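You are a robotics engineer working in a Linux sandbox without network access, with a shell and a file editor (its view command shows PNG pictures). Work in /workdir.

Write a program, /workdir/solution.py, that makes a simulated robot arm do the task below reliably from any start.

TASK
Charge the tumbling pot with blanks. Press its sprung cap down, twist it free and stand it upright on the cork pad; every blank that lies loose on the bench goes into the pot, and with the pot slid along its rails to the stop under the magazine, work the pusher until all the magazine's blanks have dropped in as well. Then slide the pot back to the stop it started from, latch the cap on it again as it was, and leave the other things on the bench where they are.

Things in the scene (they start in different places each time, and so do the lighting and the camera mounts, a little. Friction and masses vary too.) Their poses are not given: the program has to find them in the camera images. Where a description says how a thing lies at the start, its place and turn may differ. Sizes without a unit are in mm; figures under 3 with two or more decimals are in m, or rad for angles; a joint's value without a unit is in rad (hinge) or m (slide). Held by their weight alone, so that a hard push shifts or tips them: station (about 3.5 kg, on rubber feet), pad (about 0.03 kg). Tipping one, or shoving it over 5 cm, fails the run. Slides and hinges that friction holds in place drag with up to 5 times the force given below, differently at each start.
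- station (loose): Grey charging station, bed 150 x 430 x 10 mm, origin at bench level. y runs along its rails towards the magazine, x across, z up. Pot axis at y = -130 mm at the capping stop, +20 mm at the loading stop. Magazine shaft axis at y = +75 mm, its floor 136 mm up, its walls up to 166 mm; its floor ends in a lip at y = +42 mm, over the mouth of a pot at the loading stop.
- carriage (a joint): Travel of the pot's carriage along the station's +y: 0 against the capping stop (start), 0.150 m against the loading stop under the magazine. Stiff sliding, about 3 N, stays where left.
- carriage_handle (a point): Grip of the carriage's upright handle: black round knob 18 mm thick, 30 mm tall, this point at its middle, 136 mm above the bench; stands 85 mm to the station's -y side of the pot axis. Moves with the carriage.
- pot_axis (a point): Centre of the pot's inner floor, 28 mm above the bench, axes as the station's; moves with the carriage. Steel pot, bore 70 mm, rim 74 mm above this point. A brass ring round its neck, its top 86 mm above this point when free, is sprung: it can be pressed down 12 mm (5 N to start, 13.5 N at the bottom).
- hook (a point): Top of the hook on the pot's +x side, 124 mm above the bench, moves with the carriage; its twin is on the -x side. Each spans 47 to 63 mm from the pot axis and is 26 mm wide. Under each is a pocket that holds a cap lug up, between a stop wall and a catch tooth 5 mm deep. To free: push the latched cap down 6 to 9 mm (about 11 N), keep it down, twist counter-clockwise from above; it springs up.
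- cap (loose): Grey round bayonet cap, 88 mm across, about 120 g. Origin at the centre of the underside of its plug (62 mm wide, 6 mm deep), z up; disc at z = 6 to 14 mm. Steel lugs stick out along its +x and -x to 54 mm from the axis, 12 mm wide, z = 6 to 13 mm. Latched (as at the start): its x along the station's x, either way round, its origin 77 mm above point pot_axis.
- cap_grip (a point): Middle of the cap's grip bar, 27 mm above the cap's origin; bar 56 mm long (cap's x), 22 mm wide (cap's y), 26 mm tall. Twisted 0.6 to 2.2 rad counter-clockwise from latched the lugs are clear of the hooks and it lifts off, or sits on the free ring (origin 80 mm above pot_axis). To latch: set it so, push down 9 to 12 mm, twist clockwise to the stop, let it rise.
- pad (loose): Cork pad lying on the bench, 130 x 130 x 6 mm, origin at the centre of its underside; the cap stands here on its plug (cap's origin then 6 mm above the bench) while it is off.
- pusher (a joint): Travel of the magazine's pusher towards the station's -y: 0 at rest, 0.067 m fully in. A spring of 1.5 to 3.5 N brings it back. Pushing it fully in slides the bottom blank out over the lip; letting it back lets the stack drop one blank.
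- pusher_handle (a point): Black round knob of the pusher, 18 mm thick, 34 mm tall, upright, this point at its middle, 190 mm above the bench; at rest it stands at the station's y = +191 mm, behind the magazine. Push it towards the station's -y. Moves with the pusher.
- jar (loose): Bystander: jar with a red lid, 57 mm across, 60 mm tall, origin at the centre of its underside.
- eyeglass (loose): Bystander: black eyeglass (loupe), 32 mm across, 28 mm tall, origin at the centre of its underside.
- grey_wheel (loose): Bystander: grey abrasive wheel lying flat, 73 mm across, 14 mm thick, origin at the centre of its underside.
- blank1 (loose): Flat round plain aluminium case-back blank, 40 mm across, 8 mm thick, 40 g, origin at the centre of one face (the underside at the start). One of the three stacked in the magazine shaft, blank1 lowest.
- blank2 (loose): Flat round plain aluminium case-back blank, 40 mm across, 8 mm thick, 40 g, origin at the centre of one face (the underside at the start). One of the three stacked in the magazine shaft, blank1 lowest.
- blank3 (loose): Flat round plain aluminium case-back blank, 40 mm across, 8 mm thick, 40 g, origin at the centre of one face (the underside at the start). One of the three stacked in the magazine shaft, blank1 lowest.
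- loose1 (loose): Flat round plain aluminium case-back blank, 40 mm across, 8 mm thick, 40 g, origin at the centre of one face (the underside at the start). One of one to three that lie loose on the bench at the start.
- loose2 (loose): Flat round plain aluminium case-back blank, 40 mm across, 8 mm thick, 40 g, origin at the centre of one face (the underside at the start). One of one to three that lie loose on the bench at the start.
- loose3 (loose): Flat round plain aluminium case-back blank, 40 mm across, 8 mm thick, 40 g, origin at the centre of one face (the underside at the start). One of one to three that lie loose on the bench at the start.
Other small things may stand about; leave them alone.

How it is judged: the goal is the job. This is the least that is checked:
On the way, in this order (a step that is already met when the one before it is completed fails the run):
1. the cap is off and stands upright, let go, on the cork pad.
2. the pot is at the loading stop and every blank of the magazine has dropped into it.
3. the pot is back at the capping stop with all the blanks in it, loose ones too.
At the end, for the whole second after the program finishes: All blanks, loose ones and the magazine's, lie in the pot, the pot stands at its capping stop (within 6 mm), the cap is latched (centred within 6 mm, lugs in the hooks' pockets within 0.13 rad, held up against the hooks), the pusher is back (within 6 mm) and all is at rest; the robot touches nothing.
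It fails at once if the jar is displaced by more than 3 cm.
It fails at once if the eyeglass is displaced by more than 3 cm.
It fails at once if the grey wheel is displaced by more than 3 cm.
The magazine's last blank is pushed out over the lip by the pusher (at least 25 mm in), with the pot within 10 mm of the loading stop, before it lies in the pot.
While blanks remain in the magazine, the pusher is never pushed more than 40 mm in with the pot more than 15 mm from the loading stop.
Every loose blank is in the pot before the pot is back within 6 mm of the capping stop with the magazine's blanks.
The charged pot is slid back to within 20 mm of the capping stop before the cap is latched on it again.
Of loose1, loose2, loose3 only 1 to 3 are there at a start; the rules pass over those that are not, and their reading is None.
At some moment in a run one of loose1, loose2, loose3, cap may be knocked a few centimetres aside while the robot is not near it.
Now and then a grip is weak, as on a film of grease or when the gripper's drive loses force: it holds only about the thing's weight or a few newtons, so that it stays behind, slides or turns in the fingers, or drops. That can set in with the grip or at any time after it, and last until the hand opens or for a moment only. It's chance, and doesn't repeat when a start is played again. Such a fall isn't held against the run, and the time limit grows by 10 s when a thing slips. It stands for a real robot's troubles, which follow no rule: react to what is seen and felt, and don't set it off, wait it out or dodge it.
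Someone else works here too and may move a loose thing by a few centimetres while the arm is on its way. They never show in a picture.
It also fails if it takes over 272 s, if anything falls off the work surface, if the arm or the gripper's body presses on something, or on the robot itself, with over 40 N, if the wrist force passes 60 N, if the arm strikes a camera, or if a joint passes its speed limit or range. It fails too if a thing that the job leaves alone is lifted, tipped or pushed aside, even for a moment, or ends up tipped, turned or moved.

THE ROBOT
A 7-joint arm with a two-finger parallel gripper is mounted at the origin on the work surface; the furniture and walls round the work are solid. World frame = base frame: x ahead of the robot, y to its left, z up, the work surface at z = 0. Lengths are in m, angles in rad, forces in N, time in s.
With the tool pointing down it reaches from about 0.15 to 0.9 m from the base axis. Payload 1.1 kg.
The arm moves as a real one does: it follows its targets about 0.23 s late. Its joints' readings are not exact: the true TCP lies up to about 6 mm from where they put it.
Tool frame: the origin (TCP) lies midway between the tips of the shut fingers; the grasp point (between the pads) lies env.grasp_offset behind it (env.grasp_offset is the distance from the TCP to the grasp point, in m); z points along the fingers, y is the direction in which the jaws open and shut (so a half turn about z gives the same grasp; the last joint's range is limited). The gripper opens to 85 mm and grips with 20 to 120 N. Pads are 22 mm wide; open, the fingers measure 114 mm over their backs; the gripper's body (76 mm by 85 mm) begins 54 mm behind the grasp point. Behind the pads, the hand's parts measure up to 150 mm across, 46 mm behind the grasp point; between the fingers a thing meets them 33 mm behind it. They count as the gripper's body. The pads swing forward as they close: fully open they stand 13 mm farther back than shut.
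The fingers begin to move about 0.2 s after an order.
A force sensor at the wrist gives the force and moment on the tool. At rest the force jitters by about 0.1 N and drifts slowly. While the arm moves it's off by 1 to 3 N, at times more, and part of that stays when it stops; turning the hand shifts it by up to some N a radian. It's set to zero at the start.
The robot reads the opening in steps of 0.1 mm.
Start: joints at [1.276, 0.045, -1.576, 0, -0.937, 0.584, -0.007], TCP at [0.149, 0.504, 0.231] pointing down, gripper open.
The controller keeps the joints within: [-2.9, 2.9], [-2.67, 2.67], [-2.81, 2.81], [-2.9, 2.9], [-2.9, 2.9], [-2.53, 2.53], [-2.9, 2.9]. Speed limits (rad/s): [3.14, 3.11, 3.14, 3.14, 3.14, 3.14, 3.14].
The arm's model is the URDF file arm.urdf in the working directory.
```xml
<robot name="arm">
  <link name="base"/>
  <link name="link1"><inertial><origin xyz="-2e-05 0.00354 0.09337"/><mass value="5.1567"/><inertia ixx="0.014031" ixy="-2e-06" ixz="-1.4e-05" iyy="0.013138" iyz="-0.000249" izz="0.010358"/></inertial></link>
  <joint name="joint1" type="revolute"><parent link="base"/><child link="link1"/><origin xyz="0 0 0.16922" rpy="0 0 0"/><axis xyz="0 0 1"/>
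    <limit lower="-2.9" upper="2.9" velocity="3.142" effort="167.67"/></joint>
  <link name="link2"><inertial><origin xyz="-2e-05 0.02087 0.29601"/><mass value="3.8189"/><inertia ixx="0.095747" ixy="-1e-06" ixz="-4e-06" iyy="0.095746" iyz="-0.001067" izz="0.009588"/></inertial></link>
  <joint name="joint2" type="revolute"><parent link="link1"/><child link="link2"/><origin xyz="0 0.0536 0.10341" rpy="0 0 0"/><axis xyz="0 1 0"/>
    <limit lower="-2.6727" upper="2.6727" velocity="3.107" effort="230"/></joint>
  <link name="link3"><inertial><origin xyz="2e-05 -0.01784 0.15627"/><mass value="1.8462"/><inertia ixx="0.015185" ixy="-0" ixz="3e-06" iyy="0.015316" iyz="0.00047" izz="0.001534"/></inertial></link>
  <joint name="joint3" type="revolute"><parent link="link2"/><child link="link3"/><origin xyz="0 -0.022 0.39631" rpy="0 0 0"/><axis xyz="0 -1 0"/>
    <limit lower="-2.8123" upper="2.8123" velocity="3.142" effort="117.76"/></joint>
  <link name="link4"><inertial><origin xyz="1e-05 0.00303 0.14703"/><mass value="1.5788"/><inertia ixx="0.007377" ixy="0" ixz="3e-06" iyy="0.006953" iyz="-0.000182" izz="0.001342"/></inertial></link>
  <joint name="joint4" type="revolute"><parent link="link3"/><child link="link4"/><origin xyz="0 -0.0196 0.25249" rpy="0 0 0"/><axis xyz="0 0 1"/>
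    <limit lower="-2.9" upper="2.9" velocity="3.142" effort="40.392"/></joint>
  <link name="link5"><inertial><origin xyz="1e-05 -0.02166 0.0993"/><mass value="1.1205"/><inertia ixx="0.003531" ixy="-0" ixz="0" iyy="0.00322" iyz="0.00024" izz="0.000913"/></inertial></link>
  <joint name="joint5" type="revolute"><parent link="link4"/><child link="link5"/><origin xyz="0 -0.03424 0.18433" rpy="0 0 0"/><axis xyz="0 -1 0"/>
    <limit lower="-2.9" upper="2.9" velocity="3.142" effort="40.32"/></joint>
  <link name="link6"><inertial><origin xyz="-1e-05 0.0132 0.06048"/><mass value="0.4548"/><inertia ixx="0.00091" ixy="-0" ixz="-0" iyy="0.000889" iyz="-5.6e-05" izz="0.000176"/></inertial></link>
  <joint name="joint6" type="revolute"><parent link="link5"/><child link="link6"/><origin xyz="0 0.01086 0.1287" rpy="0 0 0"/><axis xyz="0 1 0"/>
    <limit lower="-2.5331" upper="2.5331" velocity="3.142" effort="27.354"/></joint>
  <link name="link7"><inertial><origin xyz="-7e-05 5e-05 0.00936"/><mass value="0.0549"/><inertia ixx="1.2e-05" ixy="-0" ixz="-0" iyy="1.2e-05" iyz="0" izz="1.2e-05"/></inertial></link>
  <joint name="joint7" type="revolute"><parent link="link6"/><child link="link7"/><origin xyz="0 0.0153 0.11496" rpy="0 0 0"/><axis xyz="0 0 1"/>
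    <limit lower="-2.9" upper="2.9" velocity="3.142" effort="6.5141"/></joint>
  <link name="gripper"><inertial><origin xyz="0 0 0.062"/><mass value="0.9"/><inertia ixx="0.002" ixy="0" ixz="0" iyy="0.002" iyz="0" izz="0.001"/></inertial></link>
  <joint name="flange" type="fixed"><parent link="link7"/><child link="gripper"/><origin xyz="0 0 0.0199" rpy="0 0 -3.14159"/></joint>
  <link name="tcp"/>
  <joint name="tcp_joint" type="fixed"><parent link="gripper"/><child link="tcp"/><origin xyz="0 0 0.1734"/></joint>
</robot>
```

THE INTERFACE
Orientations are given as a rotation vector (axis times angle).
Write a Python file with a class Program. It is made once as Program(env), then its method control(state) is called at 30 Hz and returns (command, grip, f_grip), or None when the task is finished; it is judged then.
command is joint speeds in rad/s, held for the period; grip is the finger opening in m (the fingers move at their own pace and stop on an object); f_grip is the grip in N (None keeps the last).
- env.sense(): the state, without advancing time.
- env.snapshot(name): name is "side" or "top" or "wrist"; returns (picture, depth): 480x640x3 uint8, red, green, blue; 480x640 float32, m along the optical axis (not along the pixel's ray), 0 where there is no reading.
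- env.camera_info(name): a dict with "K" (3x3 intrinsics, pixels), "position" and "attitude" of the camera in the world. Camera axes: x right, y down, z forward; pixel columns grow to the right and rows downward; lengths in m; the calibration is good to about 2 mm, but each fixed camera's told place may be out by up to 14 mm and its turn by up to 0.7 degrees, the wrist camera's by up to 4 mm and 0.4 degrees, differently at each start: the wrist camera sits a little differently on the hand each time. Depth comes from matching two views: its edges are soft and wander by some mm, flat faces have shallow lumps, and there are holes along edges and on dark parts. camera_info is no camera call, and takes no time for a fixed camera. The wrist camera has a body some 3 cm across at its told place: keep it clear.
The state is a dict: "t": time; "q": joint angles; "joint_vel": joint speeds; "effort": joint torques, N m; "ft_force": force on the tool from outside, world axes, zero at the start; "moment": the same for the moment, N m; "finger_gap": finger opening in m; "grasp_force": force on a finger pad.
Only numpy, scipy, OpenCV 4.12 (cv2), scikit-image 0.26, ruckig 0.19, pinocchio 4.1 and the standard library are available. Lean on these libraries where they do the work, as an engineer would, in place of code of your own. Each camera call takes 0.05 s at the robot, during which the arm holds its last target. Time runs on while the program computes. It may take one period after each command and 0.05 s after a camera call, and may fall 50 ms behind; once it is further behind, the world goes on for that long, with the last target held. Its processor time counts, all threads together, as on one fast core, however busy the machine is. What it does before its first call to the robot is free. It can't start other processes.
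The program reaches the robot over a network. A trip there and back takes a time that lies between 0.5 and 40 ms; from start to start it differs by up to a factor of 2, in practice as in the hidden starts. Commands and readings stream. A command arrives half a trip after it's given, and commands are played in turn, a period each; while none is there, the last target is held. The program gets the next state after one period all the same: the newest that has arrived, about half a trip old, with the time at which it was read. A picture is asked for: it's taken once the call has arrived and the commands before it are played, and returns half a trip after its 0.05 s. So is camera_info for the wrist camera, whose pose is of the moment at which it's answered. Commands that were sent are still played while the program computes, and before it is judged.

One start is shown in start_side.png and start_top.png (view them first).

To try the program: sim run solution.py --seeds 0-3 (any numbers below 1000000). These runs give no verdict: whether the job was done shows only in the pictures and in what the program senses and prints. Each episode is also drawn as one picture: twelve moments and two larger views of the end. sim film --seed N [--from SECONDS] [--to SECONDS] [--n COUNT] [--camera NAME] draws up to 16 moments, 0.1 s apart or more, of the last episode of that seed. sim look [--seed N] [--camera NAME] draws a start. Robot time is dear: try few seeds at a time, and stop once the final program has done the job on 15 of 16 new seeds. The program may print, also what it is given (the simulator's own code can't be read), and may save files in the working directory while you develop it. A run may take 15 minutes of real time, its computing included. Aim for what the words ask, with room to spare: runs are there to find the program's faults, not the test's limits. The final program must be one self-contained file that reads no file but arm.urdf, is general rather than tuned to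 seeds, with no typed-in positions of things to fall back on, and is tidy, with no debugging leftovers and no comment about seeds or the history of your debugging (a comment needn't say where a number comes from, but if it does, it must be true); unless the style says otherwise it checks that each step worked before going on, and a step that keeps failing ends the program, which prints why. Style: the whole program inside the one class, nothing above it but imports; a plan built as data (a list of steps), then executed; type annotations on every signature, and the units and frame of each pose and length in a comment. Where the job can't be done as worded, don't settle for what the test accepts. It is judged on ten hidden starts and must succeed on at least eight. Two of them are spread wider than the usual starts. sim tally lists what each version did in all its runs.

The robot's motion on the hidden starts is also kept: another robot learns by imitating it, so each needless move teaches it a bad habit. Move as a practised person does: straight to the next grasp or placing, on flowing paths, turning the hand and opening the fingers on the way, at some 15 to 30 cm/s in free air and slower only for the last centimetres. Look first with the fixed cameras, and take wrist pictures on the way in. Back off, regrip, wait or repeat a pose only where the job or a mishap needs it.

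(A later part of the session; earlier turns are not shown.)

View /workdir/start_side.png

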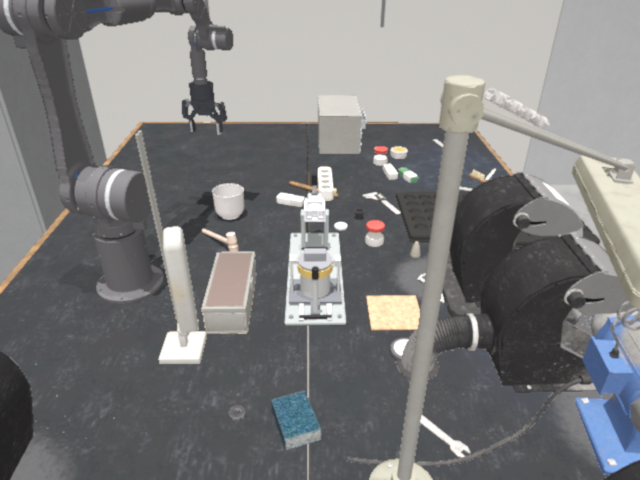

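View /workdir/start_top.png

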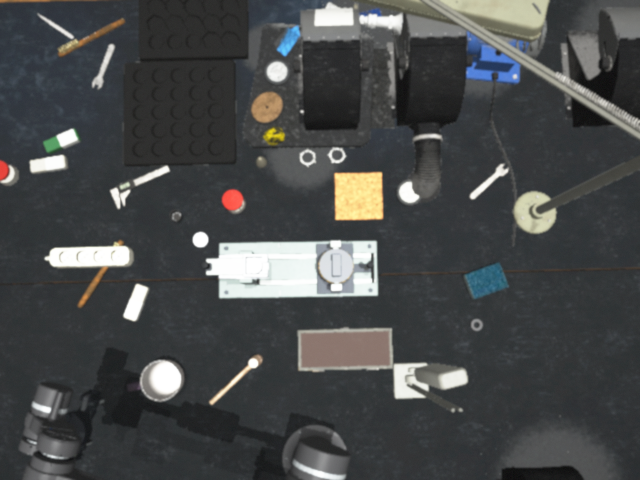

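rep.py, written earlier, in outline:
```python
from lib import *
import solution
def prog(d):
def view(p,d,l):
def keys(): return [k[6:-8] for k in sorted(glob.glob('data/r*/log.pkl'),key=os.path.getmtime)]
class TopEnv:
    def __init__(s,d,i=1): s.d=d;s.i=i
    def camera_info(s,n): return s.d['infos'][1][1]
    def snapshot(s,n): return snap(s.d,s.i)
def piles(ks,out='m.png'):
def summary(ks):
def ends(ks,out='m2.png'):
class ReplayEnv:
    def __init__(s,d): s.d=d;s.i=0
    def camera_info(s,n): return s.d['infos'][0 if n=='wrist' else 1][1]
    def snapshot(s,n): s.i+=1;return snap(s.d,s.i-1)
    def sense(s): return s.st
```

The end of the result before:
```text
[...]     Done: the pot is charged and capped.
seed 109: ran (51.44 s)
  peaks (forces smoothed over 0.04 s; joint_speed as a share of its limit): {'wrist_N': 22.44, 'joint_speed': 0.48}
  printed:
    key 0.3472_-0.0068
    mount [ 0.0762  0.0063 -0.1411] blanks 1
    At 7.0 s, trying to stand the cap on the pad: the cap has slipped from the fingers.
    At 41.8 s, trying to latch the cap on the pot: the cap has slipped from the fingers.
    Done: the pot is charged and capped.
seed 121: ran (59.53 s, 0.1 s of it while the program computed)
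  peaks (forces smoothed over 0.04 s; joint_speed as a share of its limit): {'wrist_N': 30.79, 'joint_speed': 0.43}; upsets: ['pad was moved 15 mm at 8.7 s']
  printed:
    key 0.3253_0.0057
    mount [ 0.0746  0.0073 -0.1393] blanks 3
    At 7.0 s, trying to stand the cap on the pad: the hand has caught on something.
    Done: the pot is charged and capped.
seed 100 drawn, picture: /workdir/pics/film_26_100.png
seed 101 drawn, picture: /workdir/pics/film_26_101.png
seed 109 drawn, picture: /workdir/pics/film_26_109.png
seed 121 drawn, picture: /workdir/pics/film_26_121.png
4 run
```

```bash
cd /workdir && cat lib.py devtail.py; python3 -c "
from rep import *
for k,a,b in (('0.3373',4.6,8.4),('0.3253',4.8,7.6),('0.3472',5.8,7.4)):
    d=load(k);print(k,[(round(t,1),n) for t,n in d['events'] if t<12]);trace(d,a,b,3)
"
```

View /workdir/pics/film_26_100.png

```text
import numpy as np, pickle, cv2
from scipy.spatial.transform import Rotation as Rot
def cloud(snap,info):
    rgb,d=snap;K=info['K'];v,u=np.mgrid[:480,:640]
    p=np.stack([(u-K[0,2])/K[0,0]*d,(v-K[1,2])/K[1,1]*d,d],-1)
    P=p@Rot.from_rotvec(info['attitude']).as_matrix().T+info['position']
    P[d==0]=np.nan
    return P
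def hm(z,lo,hi):
    im=cv2.applyColorMap(np.uint8(np.clip(np.nan_to_num((z-lo)/(hi-lo)),0,1)*255),cv2.COLORMAP_TURBO); im[np.isnan(z)]=0; return im
import pinocchio as pin
_m=pin.buildModelFromUrdf('/workdir/arm.urdf');_D=_m.createData()
def fk(q):
    pin.framesForwardKinematics(_m,_D,q);return _D.oMf[_m.getFrameId('tcp')].homogeneous.copy()
def T_of(i):
    T=np.eye(4);T[:3,:3]=Rot.from_rotvec(i['attitude']).as_matrix();T[:3,3]=i['position'];return T
def info_of(T,K): return dict(K=K,position=T[:3,3],attitude=Rot.from_matrix(T[:3,:3]).as_rotvec())
def load(key):
    d=pickle.load(open(f'/workdir/data/r{key}/log.pkl','rb'));d['snaps']=[]
    for i in range(0,d['n'],20): d['snaps']+=[(n,(p,np.float32(z)/20000)) for n,p,z in pickle.load(open(f'/workdir/data/r{key}/{i}.pkl','rb'))]
    return d
def loadlog(key): return pickle.load(open(f'/workdir/data/r{key}/log.pkl','rb'))
def plot(d,t0=0,t1=1e9,out='m.png'):
    L=[l for l in d['log'] if t0<=l[0]['t']<=t1];t=np.array([l[0]['t'] for l in L]);P=np.array([l[2] for l in L]);R=np.array([l[1] for l in L])
    Q=np.array([fk(l[0]['q'])[:3,3] for l in L]);v=np.linalg.norm(np.diff(Q,axis=0),axis=1)/np.maximum(np.diff(t),1e-3)
    rows=[('speed',[np.r_[0,v]],0,.4),('z',[P[:,2],R[:,2]],0,.3),('yaw',[P[:,3],R[:,3],R[:,4]],-3.2,3.2),('F',np.array([l[0]['ft_force'] for l in L]).T,-30,30),('M',np.array([l[0]['moment'] for l in L]).T,-2,2),('gap',[[l[0]['finger_gap'] for l in L],[l[3][1] for l in L]],0,.09)]
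    W,H=1900,190;im=np.full((H*len(rows),W,3),255,np.uint8);X=lambda x:np.int32((x-t[0])/(t[-1]-t[0])*(W-1))
    for s in range(int(t[0])+1,int(t[-1])+1): cv2.line(im,(int(X(s)),0),(int(X(s)),9999),(230,230,230));cv2.putText(im,str(s),(int(X(s)),H*len(rows)-3),0,.4,(0,0,0))
    for k,(n,ys,lo,hi) in enumerate(rows):
        for f in (0,.25,.5,.75): cv2.line(im,(0,int(H*(k+f))),(W,int(H*(k+f))),(0,0,0) if f==0 else (225,225,225))
        cv2.putText(im,f'{n} {lo}..{hi}',(3,H*k+14),0,.5,(0,0,0))
        for y,c in zip(ys,[(0,0,220),(0,160,0),(220,0,0)]): cv2.polylines(im,[np.int32(np.c_[X(t),H*(k+1)-np.clip((np.array(y)-lo)/(hi-lo),0,1)*H])],False,c,1,cv2.LINE_AA)
    for i,(te,n) in enumerate(e for e in d['events'] if t0<=e[0]<=t1): cv2.putText(im,'|'+n[:12],(int(X(te)),H*4+25+12*(i%5)),0,.35,(90,0,90))
    for l in d['looks']: cv2.circle(im,(int(X(l['t'])),8),3,(0,0,0),-1)
    cv2.imwrite(out,im)
import collections,glob,os
def load(key):
    d=collections.defaultdict(list);d['dir']=glob.glob(f'/workdir/data/r{key}*')[0];f=open(d['dir']+'/log.pkl','rb')
    while True:
        try:k,v=pickle.load(f)
        except Exception:break
        d[k].append(v)
    return d
def snap(d,i): return pickle.load(open(f"{d['dir']}/{i}.pkl",'rb'))[1]
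def looks(d,t0=0,t1=1e9):
    for l in d['looks']:
        if t0<=l['t']<=t1:
            T=l['things'];r=np.array([-np.sin(l['yaw']),np.cos(l['yaw'])])
            print('%5.1f #%d'%(l['t'],l['i']),l['held'],l['tool'][:3,3].round(3),'fill %.3f'%l['fill'],'bench %.4f yaw %.4f car %.4f nb %d cpu %.3f'%(l['bench'],l['yaw'],(T['pot']['place']-T['mag']['place'])@r+.2025,len(T)-4,l['cpu']),*[f"{n}{x['place'].round(4)}"+(f"h{x['top']:.4f} y{x['yaw']%np.pi:.2f} t{np.hypot(*x['normal']):.2f}" if n=='cap' else f"h{x['top']:.4f}" if n[0]=='b' else '') for n,x in T.items() if x['seen']==l['t']])
def sheet(d,ids,out='m2.png',cols=4):
    K=d['infos'][0][1]['K'];ims=[]
    for i in ids:
        im=snap(d,i)[0][...,::-1].copy();cv2.putText(im,str(i),(5,30),0,1,(0,255,255),2);ims.append(cv2.resize(im,(480,360)))
    while len(ims)%cols: ims.append(ims[0]*0)
    cv2.imwrite(out,np.vstack([np.hstack(ims[i:i+cols]) for i in range(0,len(ims),cols)]))
np.set_printoptions(precision=4,suppress=True,linewidth=200)
def trace(d,t0,t1,step=2):
    for st,R,P,c,b in [l for l in d['log'] if t0<=l[0]['t']<=t1][::step]:
        print('%.2f'%st['t'],'ref %.1f %.1f h%.1f %.3f'%(R[0]*1e3,R[1]*1e3,(R[2]-b)*1e3,R[3]),'err %.1f %.1f %.1f %.3f %.3f'%(*((P-R)[:3]*1e3),*(P-R)[3:]),'F',st['ft_force'].round(1),'M',st['moment'].round(2),'gap %.1f %.0f'%(st['finger_gap']*1e3,st['grasp_force']))


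import pickle as _pk, time as _tm, os as _os, traceback as _tb
_Base = Program
class _Env:
    def __init__(s, env): s.e=env; s.n=0; s.grasp_offset=env.grasp_offset; s.dir=None
    def sense(s): return s.e.sense()
    def put(s,k,v): _pk.dump((k,v),s.f); s.f.flush()
    def camera_info(s,n):
        r=s.e.camera_info(n)
        if s.dir is None:
            t=s.e.camera_info('top'); key='%.4f_%.4f'%tuple(t['position'][:2]); print('key',key)
            s.dir=f'/workdir/data/r{key}'; _os.makedirs(s.dir,exist_ok=True); s.f=open(s.dir+'/log.pkl','wb')
        s.put('infos',(n,r)); return r
    def snapshot(s,n):
        r=s.e.snapshot(n)
        with open(f'{s.dir}/{s.n}.pkl','wb') as f: _pk.dump((n,r),f)
        s.n+=1; s.put('snapnames',n); return r
class Program(_Base):
    def __init__(s, env):
        super().__init__(_Env(env))
        for n in 'uncap stand_cap_on_pad grasp_blank drop_blank slide_pot empty_magazine recap grasp_cap press_cap twist_cap grasp_knob push grasp release rise recover search'.split():
            if hasattr(s,n): setattr(s,n,s._wrap(n,getattr(s,n)))
        s.plan=[(a,s._wrap('STEP '+a,b),c) for a,b,c in s.plan]
        s.hook()
    def hook(s): pass
    def _wrap(s,n,f):
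        def g(*a,**k):
            s.env.put('events',(s.state['t'],n)); return (yield from f(*a,**k))
        return g
    def survey(s):
        super().survey(); print('mount',s.mount.round(4),'blanks',len(s.blanks)); s.env.put('mount',s.mount)
    def wrist_view(s,p,d,tool):
        s._tool=tool.homogeneous.copy(); return super().wrist_view(p,d,tool)
    def look(s,*a,**k):
        t=_tm.process_time(); v=super().look(*a,**k)
        s.env.put('looks',dict(t=v.time,i=s.env.n-1,tool=s._tool,held=s.held,fill=s.fill,hang=s.hang,bench=s.bench,yaw=s.yaw,cpu=_tm.process_time()-t,
            things={n:dict(vars(x)) for n,x in [('mag',s.magazine),('pot',s.pot),('cap',s.cap),('pad',s.pad)]+[('b%d'%i,b) for i,b in enumerate(s.blanks)]}))
        return v
    def control(s, st):
        try: r=super().control(st)
        except Exception: print(_tb.format_exc()); r=None
        if r is None: s.env.snapshot('top')
        else: s.env.put('log',(st,s.pose,s.measured_pose(),r,s.bench))
        return r
0.3373 [(0.0, 'STEP stand the cap on the pad'), (0.0, 'grasp_cap'), (0.0, 'search'), (4.2, 'grasp'), (4.6, 'press_cap'), (5.3, 'twist_cap'), (6.9, 'recover'), (7.7, 'STEP stand the cap on the pad'), (7.7, 'recover'), (8.1, 'STEP stand the cap on the pad'), (10.0, 'release'), (10.3, 'rise'), (10.9, 'STEP put the loose blanks into the pot'), (10.9, 'grasp_blank')]
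4.60 ref 473.5 -181.3 h119.4 -0.156 err 0.8 -0.3 1.2 -0.000 -0.002 F [-1.8  0.2  5.2] M [-0.05  0.21 -0.02] gap 20.9 63
4.70 ref 473.5 -181.4 h117.3 -0.156 err 0.8 -0.2 3.2 -0.000 -0.002 F [-1.8  0.2  5.5] M [-0.05  0.19 -0.02] gap 20.9 63
4.80 ref 473.5 -181.4 h113.8 -0.156 err 0.9 -0.3 6.1 -0.000 -0.002 F [-2.1  1.3  6.9] M [0.1  0.27 0.02] gap 21.3 47
4.90 ref 473.5 -181.4 h110.5 -0.156 err 1.3 -0.4 7.0 -0.000 -0.004 F [-1.1  2.4  8. ] M [0.37 0.09 0.03] gap 21.9 7
5.00 ref 473.5 -181.4 h109.1 -0.156 err 1.4 -0.4 5.4 -0.000 -0.004 F [-1.3  3.3  9.8] M [0.5  0.07 0.01] gap 22.0 7
5.10 ref 473.5 -181.4 h108.3 -0.156 err 1.4 -0.4 4.2 -0.000 -0.004 F [-1.1  2.9 10.7] M [0.49 0.04 0.02] gap 22.0 7
5.20 ref 473.5 -181.4 h107.5 -0.156 err 1.4 -0.4 4.2 -0.000 -0.005 F [-0.8  2.8 11.8] M [0.52 0.05 0.01] gap 22.0 7
5.30 ref 473.5 -181.4 h108.1 -0.156 err 1.6 -0.5 3.3 -0.000 -0.006 F [-1.5  3.6 17.2] M [0.69 0.11 0.01] gap 22.0 10
5.40 ref 473.5 -181.4 h108.1 -0.142 err 2.1 -0.6 3.3 -0.014 -0.007 F [-1.5  3.5 19.7] M [0.64 0.11 0.  ] gap 22.2 11
5.50 ref 473.5 -181.4 h108.1 -0.086 err 2.2 -0.6 3.3 -0.060 -0.008 F [-1.1  3.8 19.3] M [ 0.65 -0.04 -0.04] gap 22.3 11
5.60 ref 473.5 -181.4 h108.1 0.019 err 2.3 -0.6 3.2 -0.124 -0.008 F [-0.4  2.4 21.1] M [ 0.61 -0.11 -0.05] gap 23.2 12
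5.70 ref 473.5 -181.4 h108.1 0.155 err 2.2 -0.6 3.1 -0.177 -0.008 F [ 0.3  2.8 22.7] M [ 0.55 -0.1  -0.04] gap 25.1 12
5.80 ref 473.5 -181.4 h108.1 0.295 err 2.3 -0.7 3.4 -0.201 -0.008 F [-0.6  0.1 24.3] M [ 0.23  0.01 -0.22] gap 22.5 59
5.90 ref 473.5 -181.4 h108.1 0.435 err 1.9 -0.6 3.4 -0.209 -0.008 F [ 1.7  0.3 21.2] M [ 0.25 -0.03 -0.2 ] gap 22.5 59
6.00 ref 473.5 -181.4 h108.1 0.575 err 1.5 -0.4 3.4 -0.211 -0.007 F [ 0.7  0.7 21.1] M [ 0.31 -0.03 -0.19] gap 22.5 58
6.10 ref 473.5 -181.4 h108.1 0.706 err 1.0 -0.2 3.4 -0.204 -0.006 F [ 0.6  0.4 19.8] M [ 0.35 -0.01 -0.17] gap 22.5 58
6.20 ref 473.5 -181.4 h108.1 0.799 err 0.7 -0.1 3.4 -0.164 -0.005 F [ 0.9  1.4 18.9] M [ 0.37  0.04 -0.18] gap 22.5 58
6.30 ref 473.5 -181.4 h108.1 0.842 err 0.4 0.0 3.4 -0.102 -0.004 F [-0.   0.9 18.1] M [ 0.35  0.08 -0.16] gap 22.5 58
6.40 ref 473.5 -181.4 h108.1 0.849 err 0.3 0.1 3.5 -0.045 -0.004 F [ 0.5  0.7 16.8] M [ 0.31  0.06 -0.14] gap 22.5 58
6.50 ref 473.5 -181.4 h108.1 0.849 err 0.2 0.1 3.4 -0.017 -0.003 F [ 0.6  1.  16.6] M [ 0.29  0.05 -0.15] gap 22.5 58
6.60 ref 473.5 -181.4 h110.6 0.849 err 0.1 0.1 1.0 -0.007 -0.003 F [ 0.9  0.8 15.4] M [ 0.25 -0.02 -0.14] gap 22.5 58
6.70 ref 473.5 -181.4 h120.4 0.849 err -0.1 0.2 -8.4 -0.003 -0.003 F [ 3.  -0.5 11.4] M [-0.02 -0.34 -0.07] gap 22.3 58
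6.80 ref 473.5 -181.4 h135.5 0.849 err -1.6 0.8 -19.8 -0.002 -0.002 F [ 1.  -0.6  7.1] M [-0.06 -0.37 -0.01] gap 22.3 58
6.90 ref 472.0 -181.6 h126.5 0.849 err -1.8 1.9 -2.5 -0.001 -0.001 F [  5.5  -0.4 -34.6] M [-0.39 -2.75  0.02] gap 21.3 59
7.00 ref 472.0 -181.6 h128.9 0.849 err -4.3 3.0 3.7 -0.001 0.002 F [ -0.4   2.3 -18.5] M [ 0.19 -0.83 -0.1 ] gap 21.3 59
7.10 ref 472.0 -181.6 h138.9 0.849 err -5.0 3.3 -5.7 0.000 0.003 F [ -1.8   1.1 -20.8] M [ 0.07 -0.52 -0.04] gap 21.2 59
7.20 ref 472.0 -181.6 h154.9 0.849 err -4.7 3.2 -20.3 0.001 0.002 F [  1.5   1.4 -30.8] M [ 0.03 -1.64 -0.05] gap 21.2 60
7.30 ref 472.0 -181.6 h170.7 0.849 err -2.0 2.2 -26.1 0.001 -0.000 F [  3.9   1.7 -29.2] M [ 0.24 -1.96 -0.21] gap 21.2 62
7.40 ref 472.0 -181.6 h180.4 0.849 err -1.7 2.1 -21.1 0.001 0.000 F [  0.6   3.6 -28.9] M [ 0.22 -1.48 -0.21] gap 21.2 62
7.50 ref 472.0 -181.6 h182.6 0.849 err -1.0 1.8 -11.4 0.001 -0.000 F [  1.4   2.8 -26.2] M [ 0.1  -1.28 -0.16] gap 21.2 61
7.60 ref 472.1 -181.6 h182.8 0.849 err -1.2 1.9 -5.2 0.001 -0.000 F [  0.8   2.9 -26.7] M [ 0.15 -1.24 -0.16] gap 21.2 62
7.76 ref 471.6 -181.7 h183.9 0.849 err 0.5 1.3 -4.2 0.002 -0.001 F [ 7.5 -2.9 -4.3] M [-0.37 -1.24 -0.01] gap 21.2 59
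7.86 ref 471.6 -181.7 h188.8 0.849 err 4.1 -0.1 -3.0 0.002 -0.004 F [-0.1 -0.2 -0.6] M [ 0.04  0.01 -0.01] gap 21.2 58
7.96 ref 471.6 -181.7 h193.2 0.849 err 1.4 0.7 -4.4 0.002 -0.002 F [-0.1  0.4 -1. ] M [ 0.02  0.03 -0.01] gap 21.2 58
8.06 ref 471.6 -181.7 h193.8 0.849 err 0.7 0.6 -1.1 0.001 -0.002 F [ 0.   0.6 -1.1] M [0.   0.02 0.01] gap 21.2 58
8.21 ref 472.6 -181.5 h193.9 0.849 err -0.5 -0.1 1.1 0.000 -0.001 F [-0.3 -0.1 -1.2] M [-0.01 -0.01 -0.  ] gap 21.2 58
8.31 ref 478.9 -180.5 h193.9 0.849 err -6.9 -1.1 1.4 0.000 -0.001 F [ 0.   0.2 -1.6] M [0.01 0.03 0.  ] gap 21.2 58
0.3253 [(0.0, 'STEP stand the cap on the pad'), (0.0, 'grasp_cap'), (0.0, 'search'), (4.1, 'grasp'), (4.5, 'press_cap'), (5.3, 'twist_cap'), (7.0, 'recover'), (7.8, 'STEP stand the cap on the pad'), (9.9, 'release'), (10.1, 'rise'), (10.8, 'STEP put the loose blanks into the pot'), (10.8, 'grasp_blank')]
4.80 ref 460.5 -117.3 h111.3 0.009 err 1.3 -0.5 7.1 -0.000 -0.004 F [-1.   1.4  6.8] M [ 0.3   0.08 -0.01] gap 21.9 6
4.90 ref 460.5 -117.3 h109.3 0.009 err 1.4 -0.5 6.1 -0.000 -0.004 F [-0.8  2.4  8.5] M [0.36 0.09 0.02] gap 22.0 6
5.00 ref 460.5 -117.3 h109.5 0.009 err 1.4 -0.5 3.5 -0.001 -0.004 F [-0.8  1.9 10.6] M [ 0.35  0.07 -0.01] gap 22.0 7
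5.10 ref 460.5 -117.3 h108.7 0.009 err 1.4 -0.5 3.6 -0.001 -0.005 F [-0.7  1.7 10.7] M [0.38 0.06 0.01] gap 22.0 7
5.20 ref 460.5 -117.3 h107.9 0.009 err 1.4 -0.5 3.9 -0.001 -0.005 F [ 0.   1.8 11.2] M [0.36 0.05 0.02] gap 22.0 7
5.30 ref 460.5 -117.3 h107.1 0.009 err 1.4 -0.5 4.2 -0.001 -0.006 F [-0.2  1.6 16. ] M [0.39 0.12 0.01] gap 22.0 9
5.40 ref 460.5 -117.3 h108.3 0.015 err 1.6 -0.6 3.1 -0.007 -0.007 F [-0.9  2.7 20. ] M [0.57 0.18 0.03] gap 22.0 11
5.50 ref 460.5 -117.3 h108.3 0.054 err 1.7 -0.6 3.1 -0.044 -0.007 F [-0.3  2.7 20. ] M [ 0.53  0.08 -0.01] gap 22.2 11
5.60 ref 460.5 -117.3 h108.3 0.144 err 1.9 -0.7 3.0 -0.108 -0.008 F [ 0.4  2.4 19.2] M [ 0.56 -0.01 -0.04] gap 22.6 11
5.70 ref 460.5 -117.3 h108.3 0.273 err 1.8 -0.6 3.0 -0.172 -0.007 F [ 0.4  2.8 19.9] M [ 0.54 -0.01 -0.05] gap 24.1 12
5.80 ref 460.5 -117.3 h108.3 0.413 err 1.9 -0.7 3.1 -0.208 -0.008 F [ 0.   0.7 30.5] M [ 0.14  0.1  -0.25] gap 23.1 59
5.90 ref 460.5 -117.3 h108.3 0.553 err 1.7 -0.7 3.2 -0.220 -0.007 F [ 0.7  0.4 23.5] M [ 0.18  0.1  -0.17] gap 23.1 58
6.00 ref 460.5 -117.3 h108.3 0.693 err 1.4 -0.6 3.2 -0.224 -0.006 F [ 0.7  0.5 19.4] M [ 0.24  0.04 -0.17] gap 23.1 57
6.10 ref 460.5 -117.3 h108.3 0.830 err 1.0 -0.5 3.2 -0.224 -0.006 F [ 1.8  1.1 17.7] M [ 0.28  0.07 -0.15] gap 22.9 57
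6.20 ref 460.5 -117.3 h108.3 0.941 err 0.7 -0.4 3.2 -0.197 -0.005 F [ 1.4 -0.  16.9] M [ 0.31  0.11 -0.15] gap 22.9 57
6.30 ref 460.5 -117.3 h108.3 1.003 err 0.4 -0.3 3.2 -0.138 -0.004 F [ 3.  -0.1 17.2] M [ 0.29  0.13 -0.14] gap 22.9 57
6.40 ref 460.5 -117.3 h108.3 1.020 err 0.2 -0.3 3.2 -0.071 -0.003 F [ 0.8  0.8 16.3] M [ 0.28  0.13 -0.14] gap 22.9 57
6.50 ref 460.5 -117.3 h108.3 1.021 err 0.0 -0.2 3.2 -0.029 -0.003 F [ 0.6 -0.  16.6] M [ 0.27  0.12 -0.14] gap 22.9 57
6.60 ref 460.5 -117.3 h108.6 1.021 err -0.0 -0.2 2.9 -0.014 -0.003 F [ 0.8 -0.2 15.7] M [ 0.25  0.09 -0.13] gap 22.9 57
6.70 ref 460.5 -117.3 h113.1 1.021 err -0.1 -0.2 -1.6 -0.008 -0.003 F [ 1.4 -0.1 13.4] M [ 0.16 -0.08 -0.11] gap 22.9 56
6.80 ref 460.5 -117.3 h125.3 1.021 err -0.6 -0.1 -12.9 -0.005 -0.003 F [ 2.5 -0.4 10.6] M [-0.03 -0.29 -0.03] gap 22.9 56
6.90 ref 460.5 -117.2 h140.5 1.021 err -2.7 0.5 -22.9 -0.004 -0.001 F [ 2.2 -0.3  5.7] M [-0.02 -0.5   0.  ] gap 22.8 56
7.00 ref 459.2 -118.7 h127.0 1.021 err -3.0 2.6 -0.6 -0.003 -0.000 F [  4.5   3.1 -25.1] M [ 0.58 -1.93 -0.04] gap 21.2 62
7.10 ref 459.2 -118.7 h131.5 1.021 err -5.2 3.4 1.9 -0.003 0.002 F [ -2.1   2.9 -11.4] M [ 0.43 -0.02 -0.07] gap 21.2 59
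7.20 ref 459.2 -118.7 h144.0 1.021 err -5.8 3.5 -10.8 -0.000 0.002 F [ -3.8   0.1 -18.7] M [-0.   -0.14  0.  ] gap 21.2 59
7.30 ref 459.2 -118.7 h160.5 1.021 err -4.3 3.0 -24.0 -0.000 0.001 F [  2.5   3.1 -30.7] M [ 0.68 -1.87 -0.16] gap 21.2 62
7.40 ref 459.2 -118.7 h174.6 1.021 err -1.9 2.3 -26.0 0.000 -0.000 F [  0.8   1.6 -30.7] M [ 0.41 -1.67 -0.15] gap 21.2 62
7.50 ref 459.2 -118.7 h181.1 1.021 err -0.8 1.7 -16.5 0.001 -0.000 F [ 0.1 -0.3 -2.2] M [ 0.05 -0.05 -0.01] gap 21.2 58
7.60 ref 459.2 -118.7 h181.9 1.021 err 2.4 0.4 -2.7 0.001 -0.003 F [-0.1 -0.1 -0.2] M [-0.01 -0.01 -0.01] gap 21.0 59
0.3472 [(0.0, 'STEP stand the cap on the pad'), (0.0, 'grasp_cap'), (0.0, 'search'), (4.1, 'grasp'), (4.5, 'press_cap'), (5.2, 'twist_cap'), (7.0, 'recover'), (7.0, 'release'), (8.0, 'STEP stand the cap on the pad'), (8.0, 'grasp_cap'), (8.0, 'search'), (10.9, 'grasp')]
5.80 ref 496.0 -155.7 h108.5 0.547 err 2.0 -0.9 3.1 -0.220 -0.006 F [ 0.3 -0.5 22.6] M [ 0.16  0.04 -0.15] gap 21.9 23
5.90 ref 496.0 -155.7 h108.5 0.687 err 1.7 -0.8 3.1 -0.224 -0.006 F [ 0.8 -1.  20.6] M [ 0.19  0.03 -0.17] gap 21.9 22
6.00 ref 496.0 -155.7 h108.5 0.814 err 1.3 -0.7 3.1 -0.213 -0.005 F [ 0.6 -0.5 18.9] M [ 0.21  0.03 -0.15] gap 21.9 21
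6.10 ref 496.0 -155.7 h108.5 0.900 err 0.9 -0.6 3.2 -0.167 -0.004 F [ 0.5 -0.9 18.4] M [ 0.24  0.05 -0.14] gap 21.9 21
6.20 ref 496.0 -155.7 h108.5 0.936 err 0.5 -0.5 3.2 -0.100 -0.003 F [-0.1  0.1 17.4] M [ 0.21  0.05 -0.13] gap 21.9 20
6.30 ref 496.0 -155.7 h108.5 0.941 err 0.3 -0.4 3.2 -0.044 -0.003 F [-0.3  0.2 17.4] M [ 0.22  0.06 -0.11] gap 21.9 20
6.40 ref 496.0 -155.7 h108.6 0.941 err 0.1 -0.3 3.1 -0.018 -0.003 F [ 0.9  0.2 16.3] M [ 0.2  -0.   -0.12] gap 21.9 19
6.50 ref 496.0 -155.7 h111.0 0.941 err 0.0 -0.3 0.7 -0.009 -0.003 F [ 0.6  0.7 15.7] M [ 0.17 -0.   -0.11] gap 21.8 22
6.60 ref 496.0 -155.7 h120.9 0.941 err -0.1 -0.3 -8.8 -0.005 -0.003 F [ 1.9 -0.7 11.4] M [ 0.03 -0.17 -0.05] gap 21.8 22
6.70 ref 496.0 -155.7 h135.8 0.941 err -1.7 0.2 -20.7 -0.003 -0.002 F [ 1.8 -0.8  8.1] M [-0.05 -0.26 -0.  ] gap 21.8 22
6.80 ref 496.9 -154.8 h149.6 0.941 err -4.2 -0.2 -25.0 -0.002 -0.000 F [ 2.8 -1.4 -2.2] M [-0.36 -0.51  0.04] gap 21.6 22
6.90 ref 503.3 -148.7 h156.6 0.941 err -10.6 -6.1 -17.8 -0.002 0.001 F [-0.1 -0.6 -1.2] M [-0.11 -0.08  0.01] gap 21.2 22
7.00 ref 517.4 -135.1 h157.8 0.941 err -20.1 -16.7 -6.6 -0.003 0.000 F [-0.1 -0.5 -0. ] M [-0.06  0.06 -0.01] gap 13.4 0
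7.10 ref 536.2 -116.9 h157.8 0.941 err -27.0 -25.5 1.5 -0.003 -0.002 F [-0.8 -1.7  0.9] M [-0.06  0.04  0.02] gap 0.3 0
7.20 ref 554.3 -99.5 h157.8 0.941 err -29.9 -27.0 3.0 -0.001 -0.001 F [-4.5 -1.2 -0.6] M [-0.02  0.05  0.01] gap 0.0 0
7.30 ref 566.3 -87.9 h157.8 0.941 err -23.9 -21.4 2.8 0.001 -0.001 F [-2.4 -1.2 -0.4] M [ 0.02 -0.01  0.01] gap 12.1 0
7.40 ref 570.3 -84.0 h157.8 0.941 err -12.7 -10.8 2.5 0.002 -0.001 F [ 0.7 -1.   0.4] M [ 0.05 -0.05 -0.  ] gap 27.0 0
```

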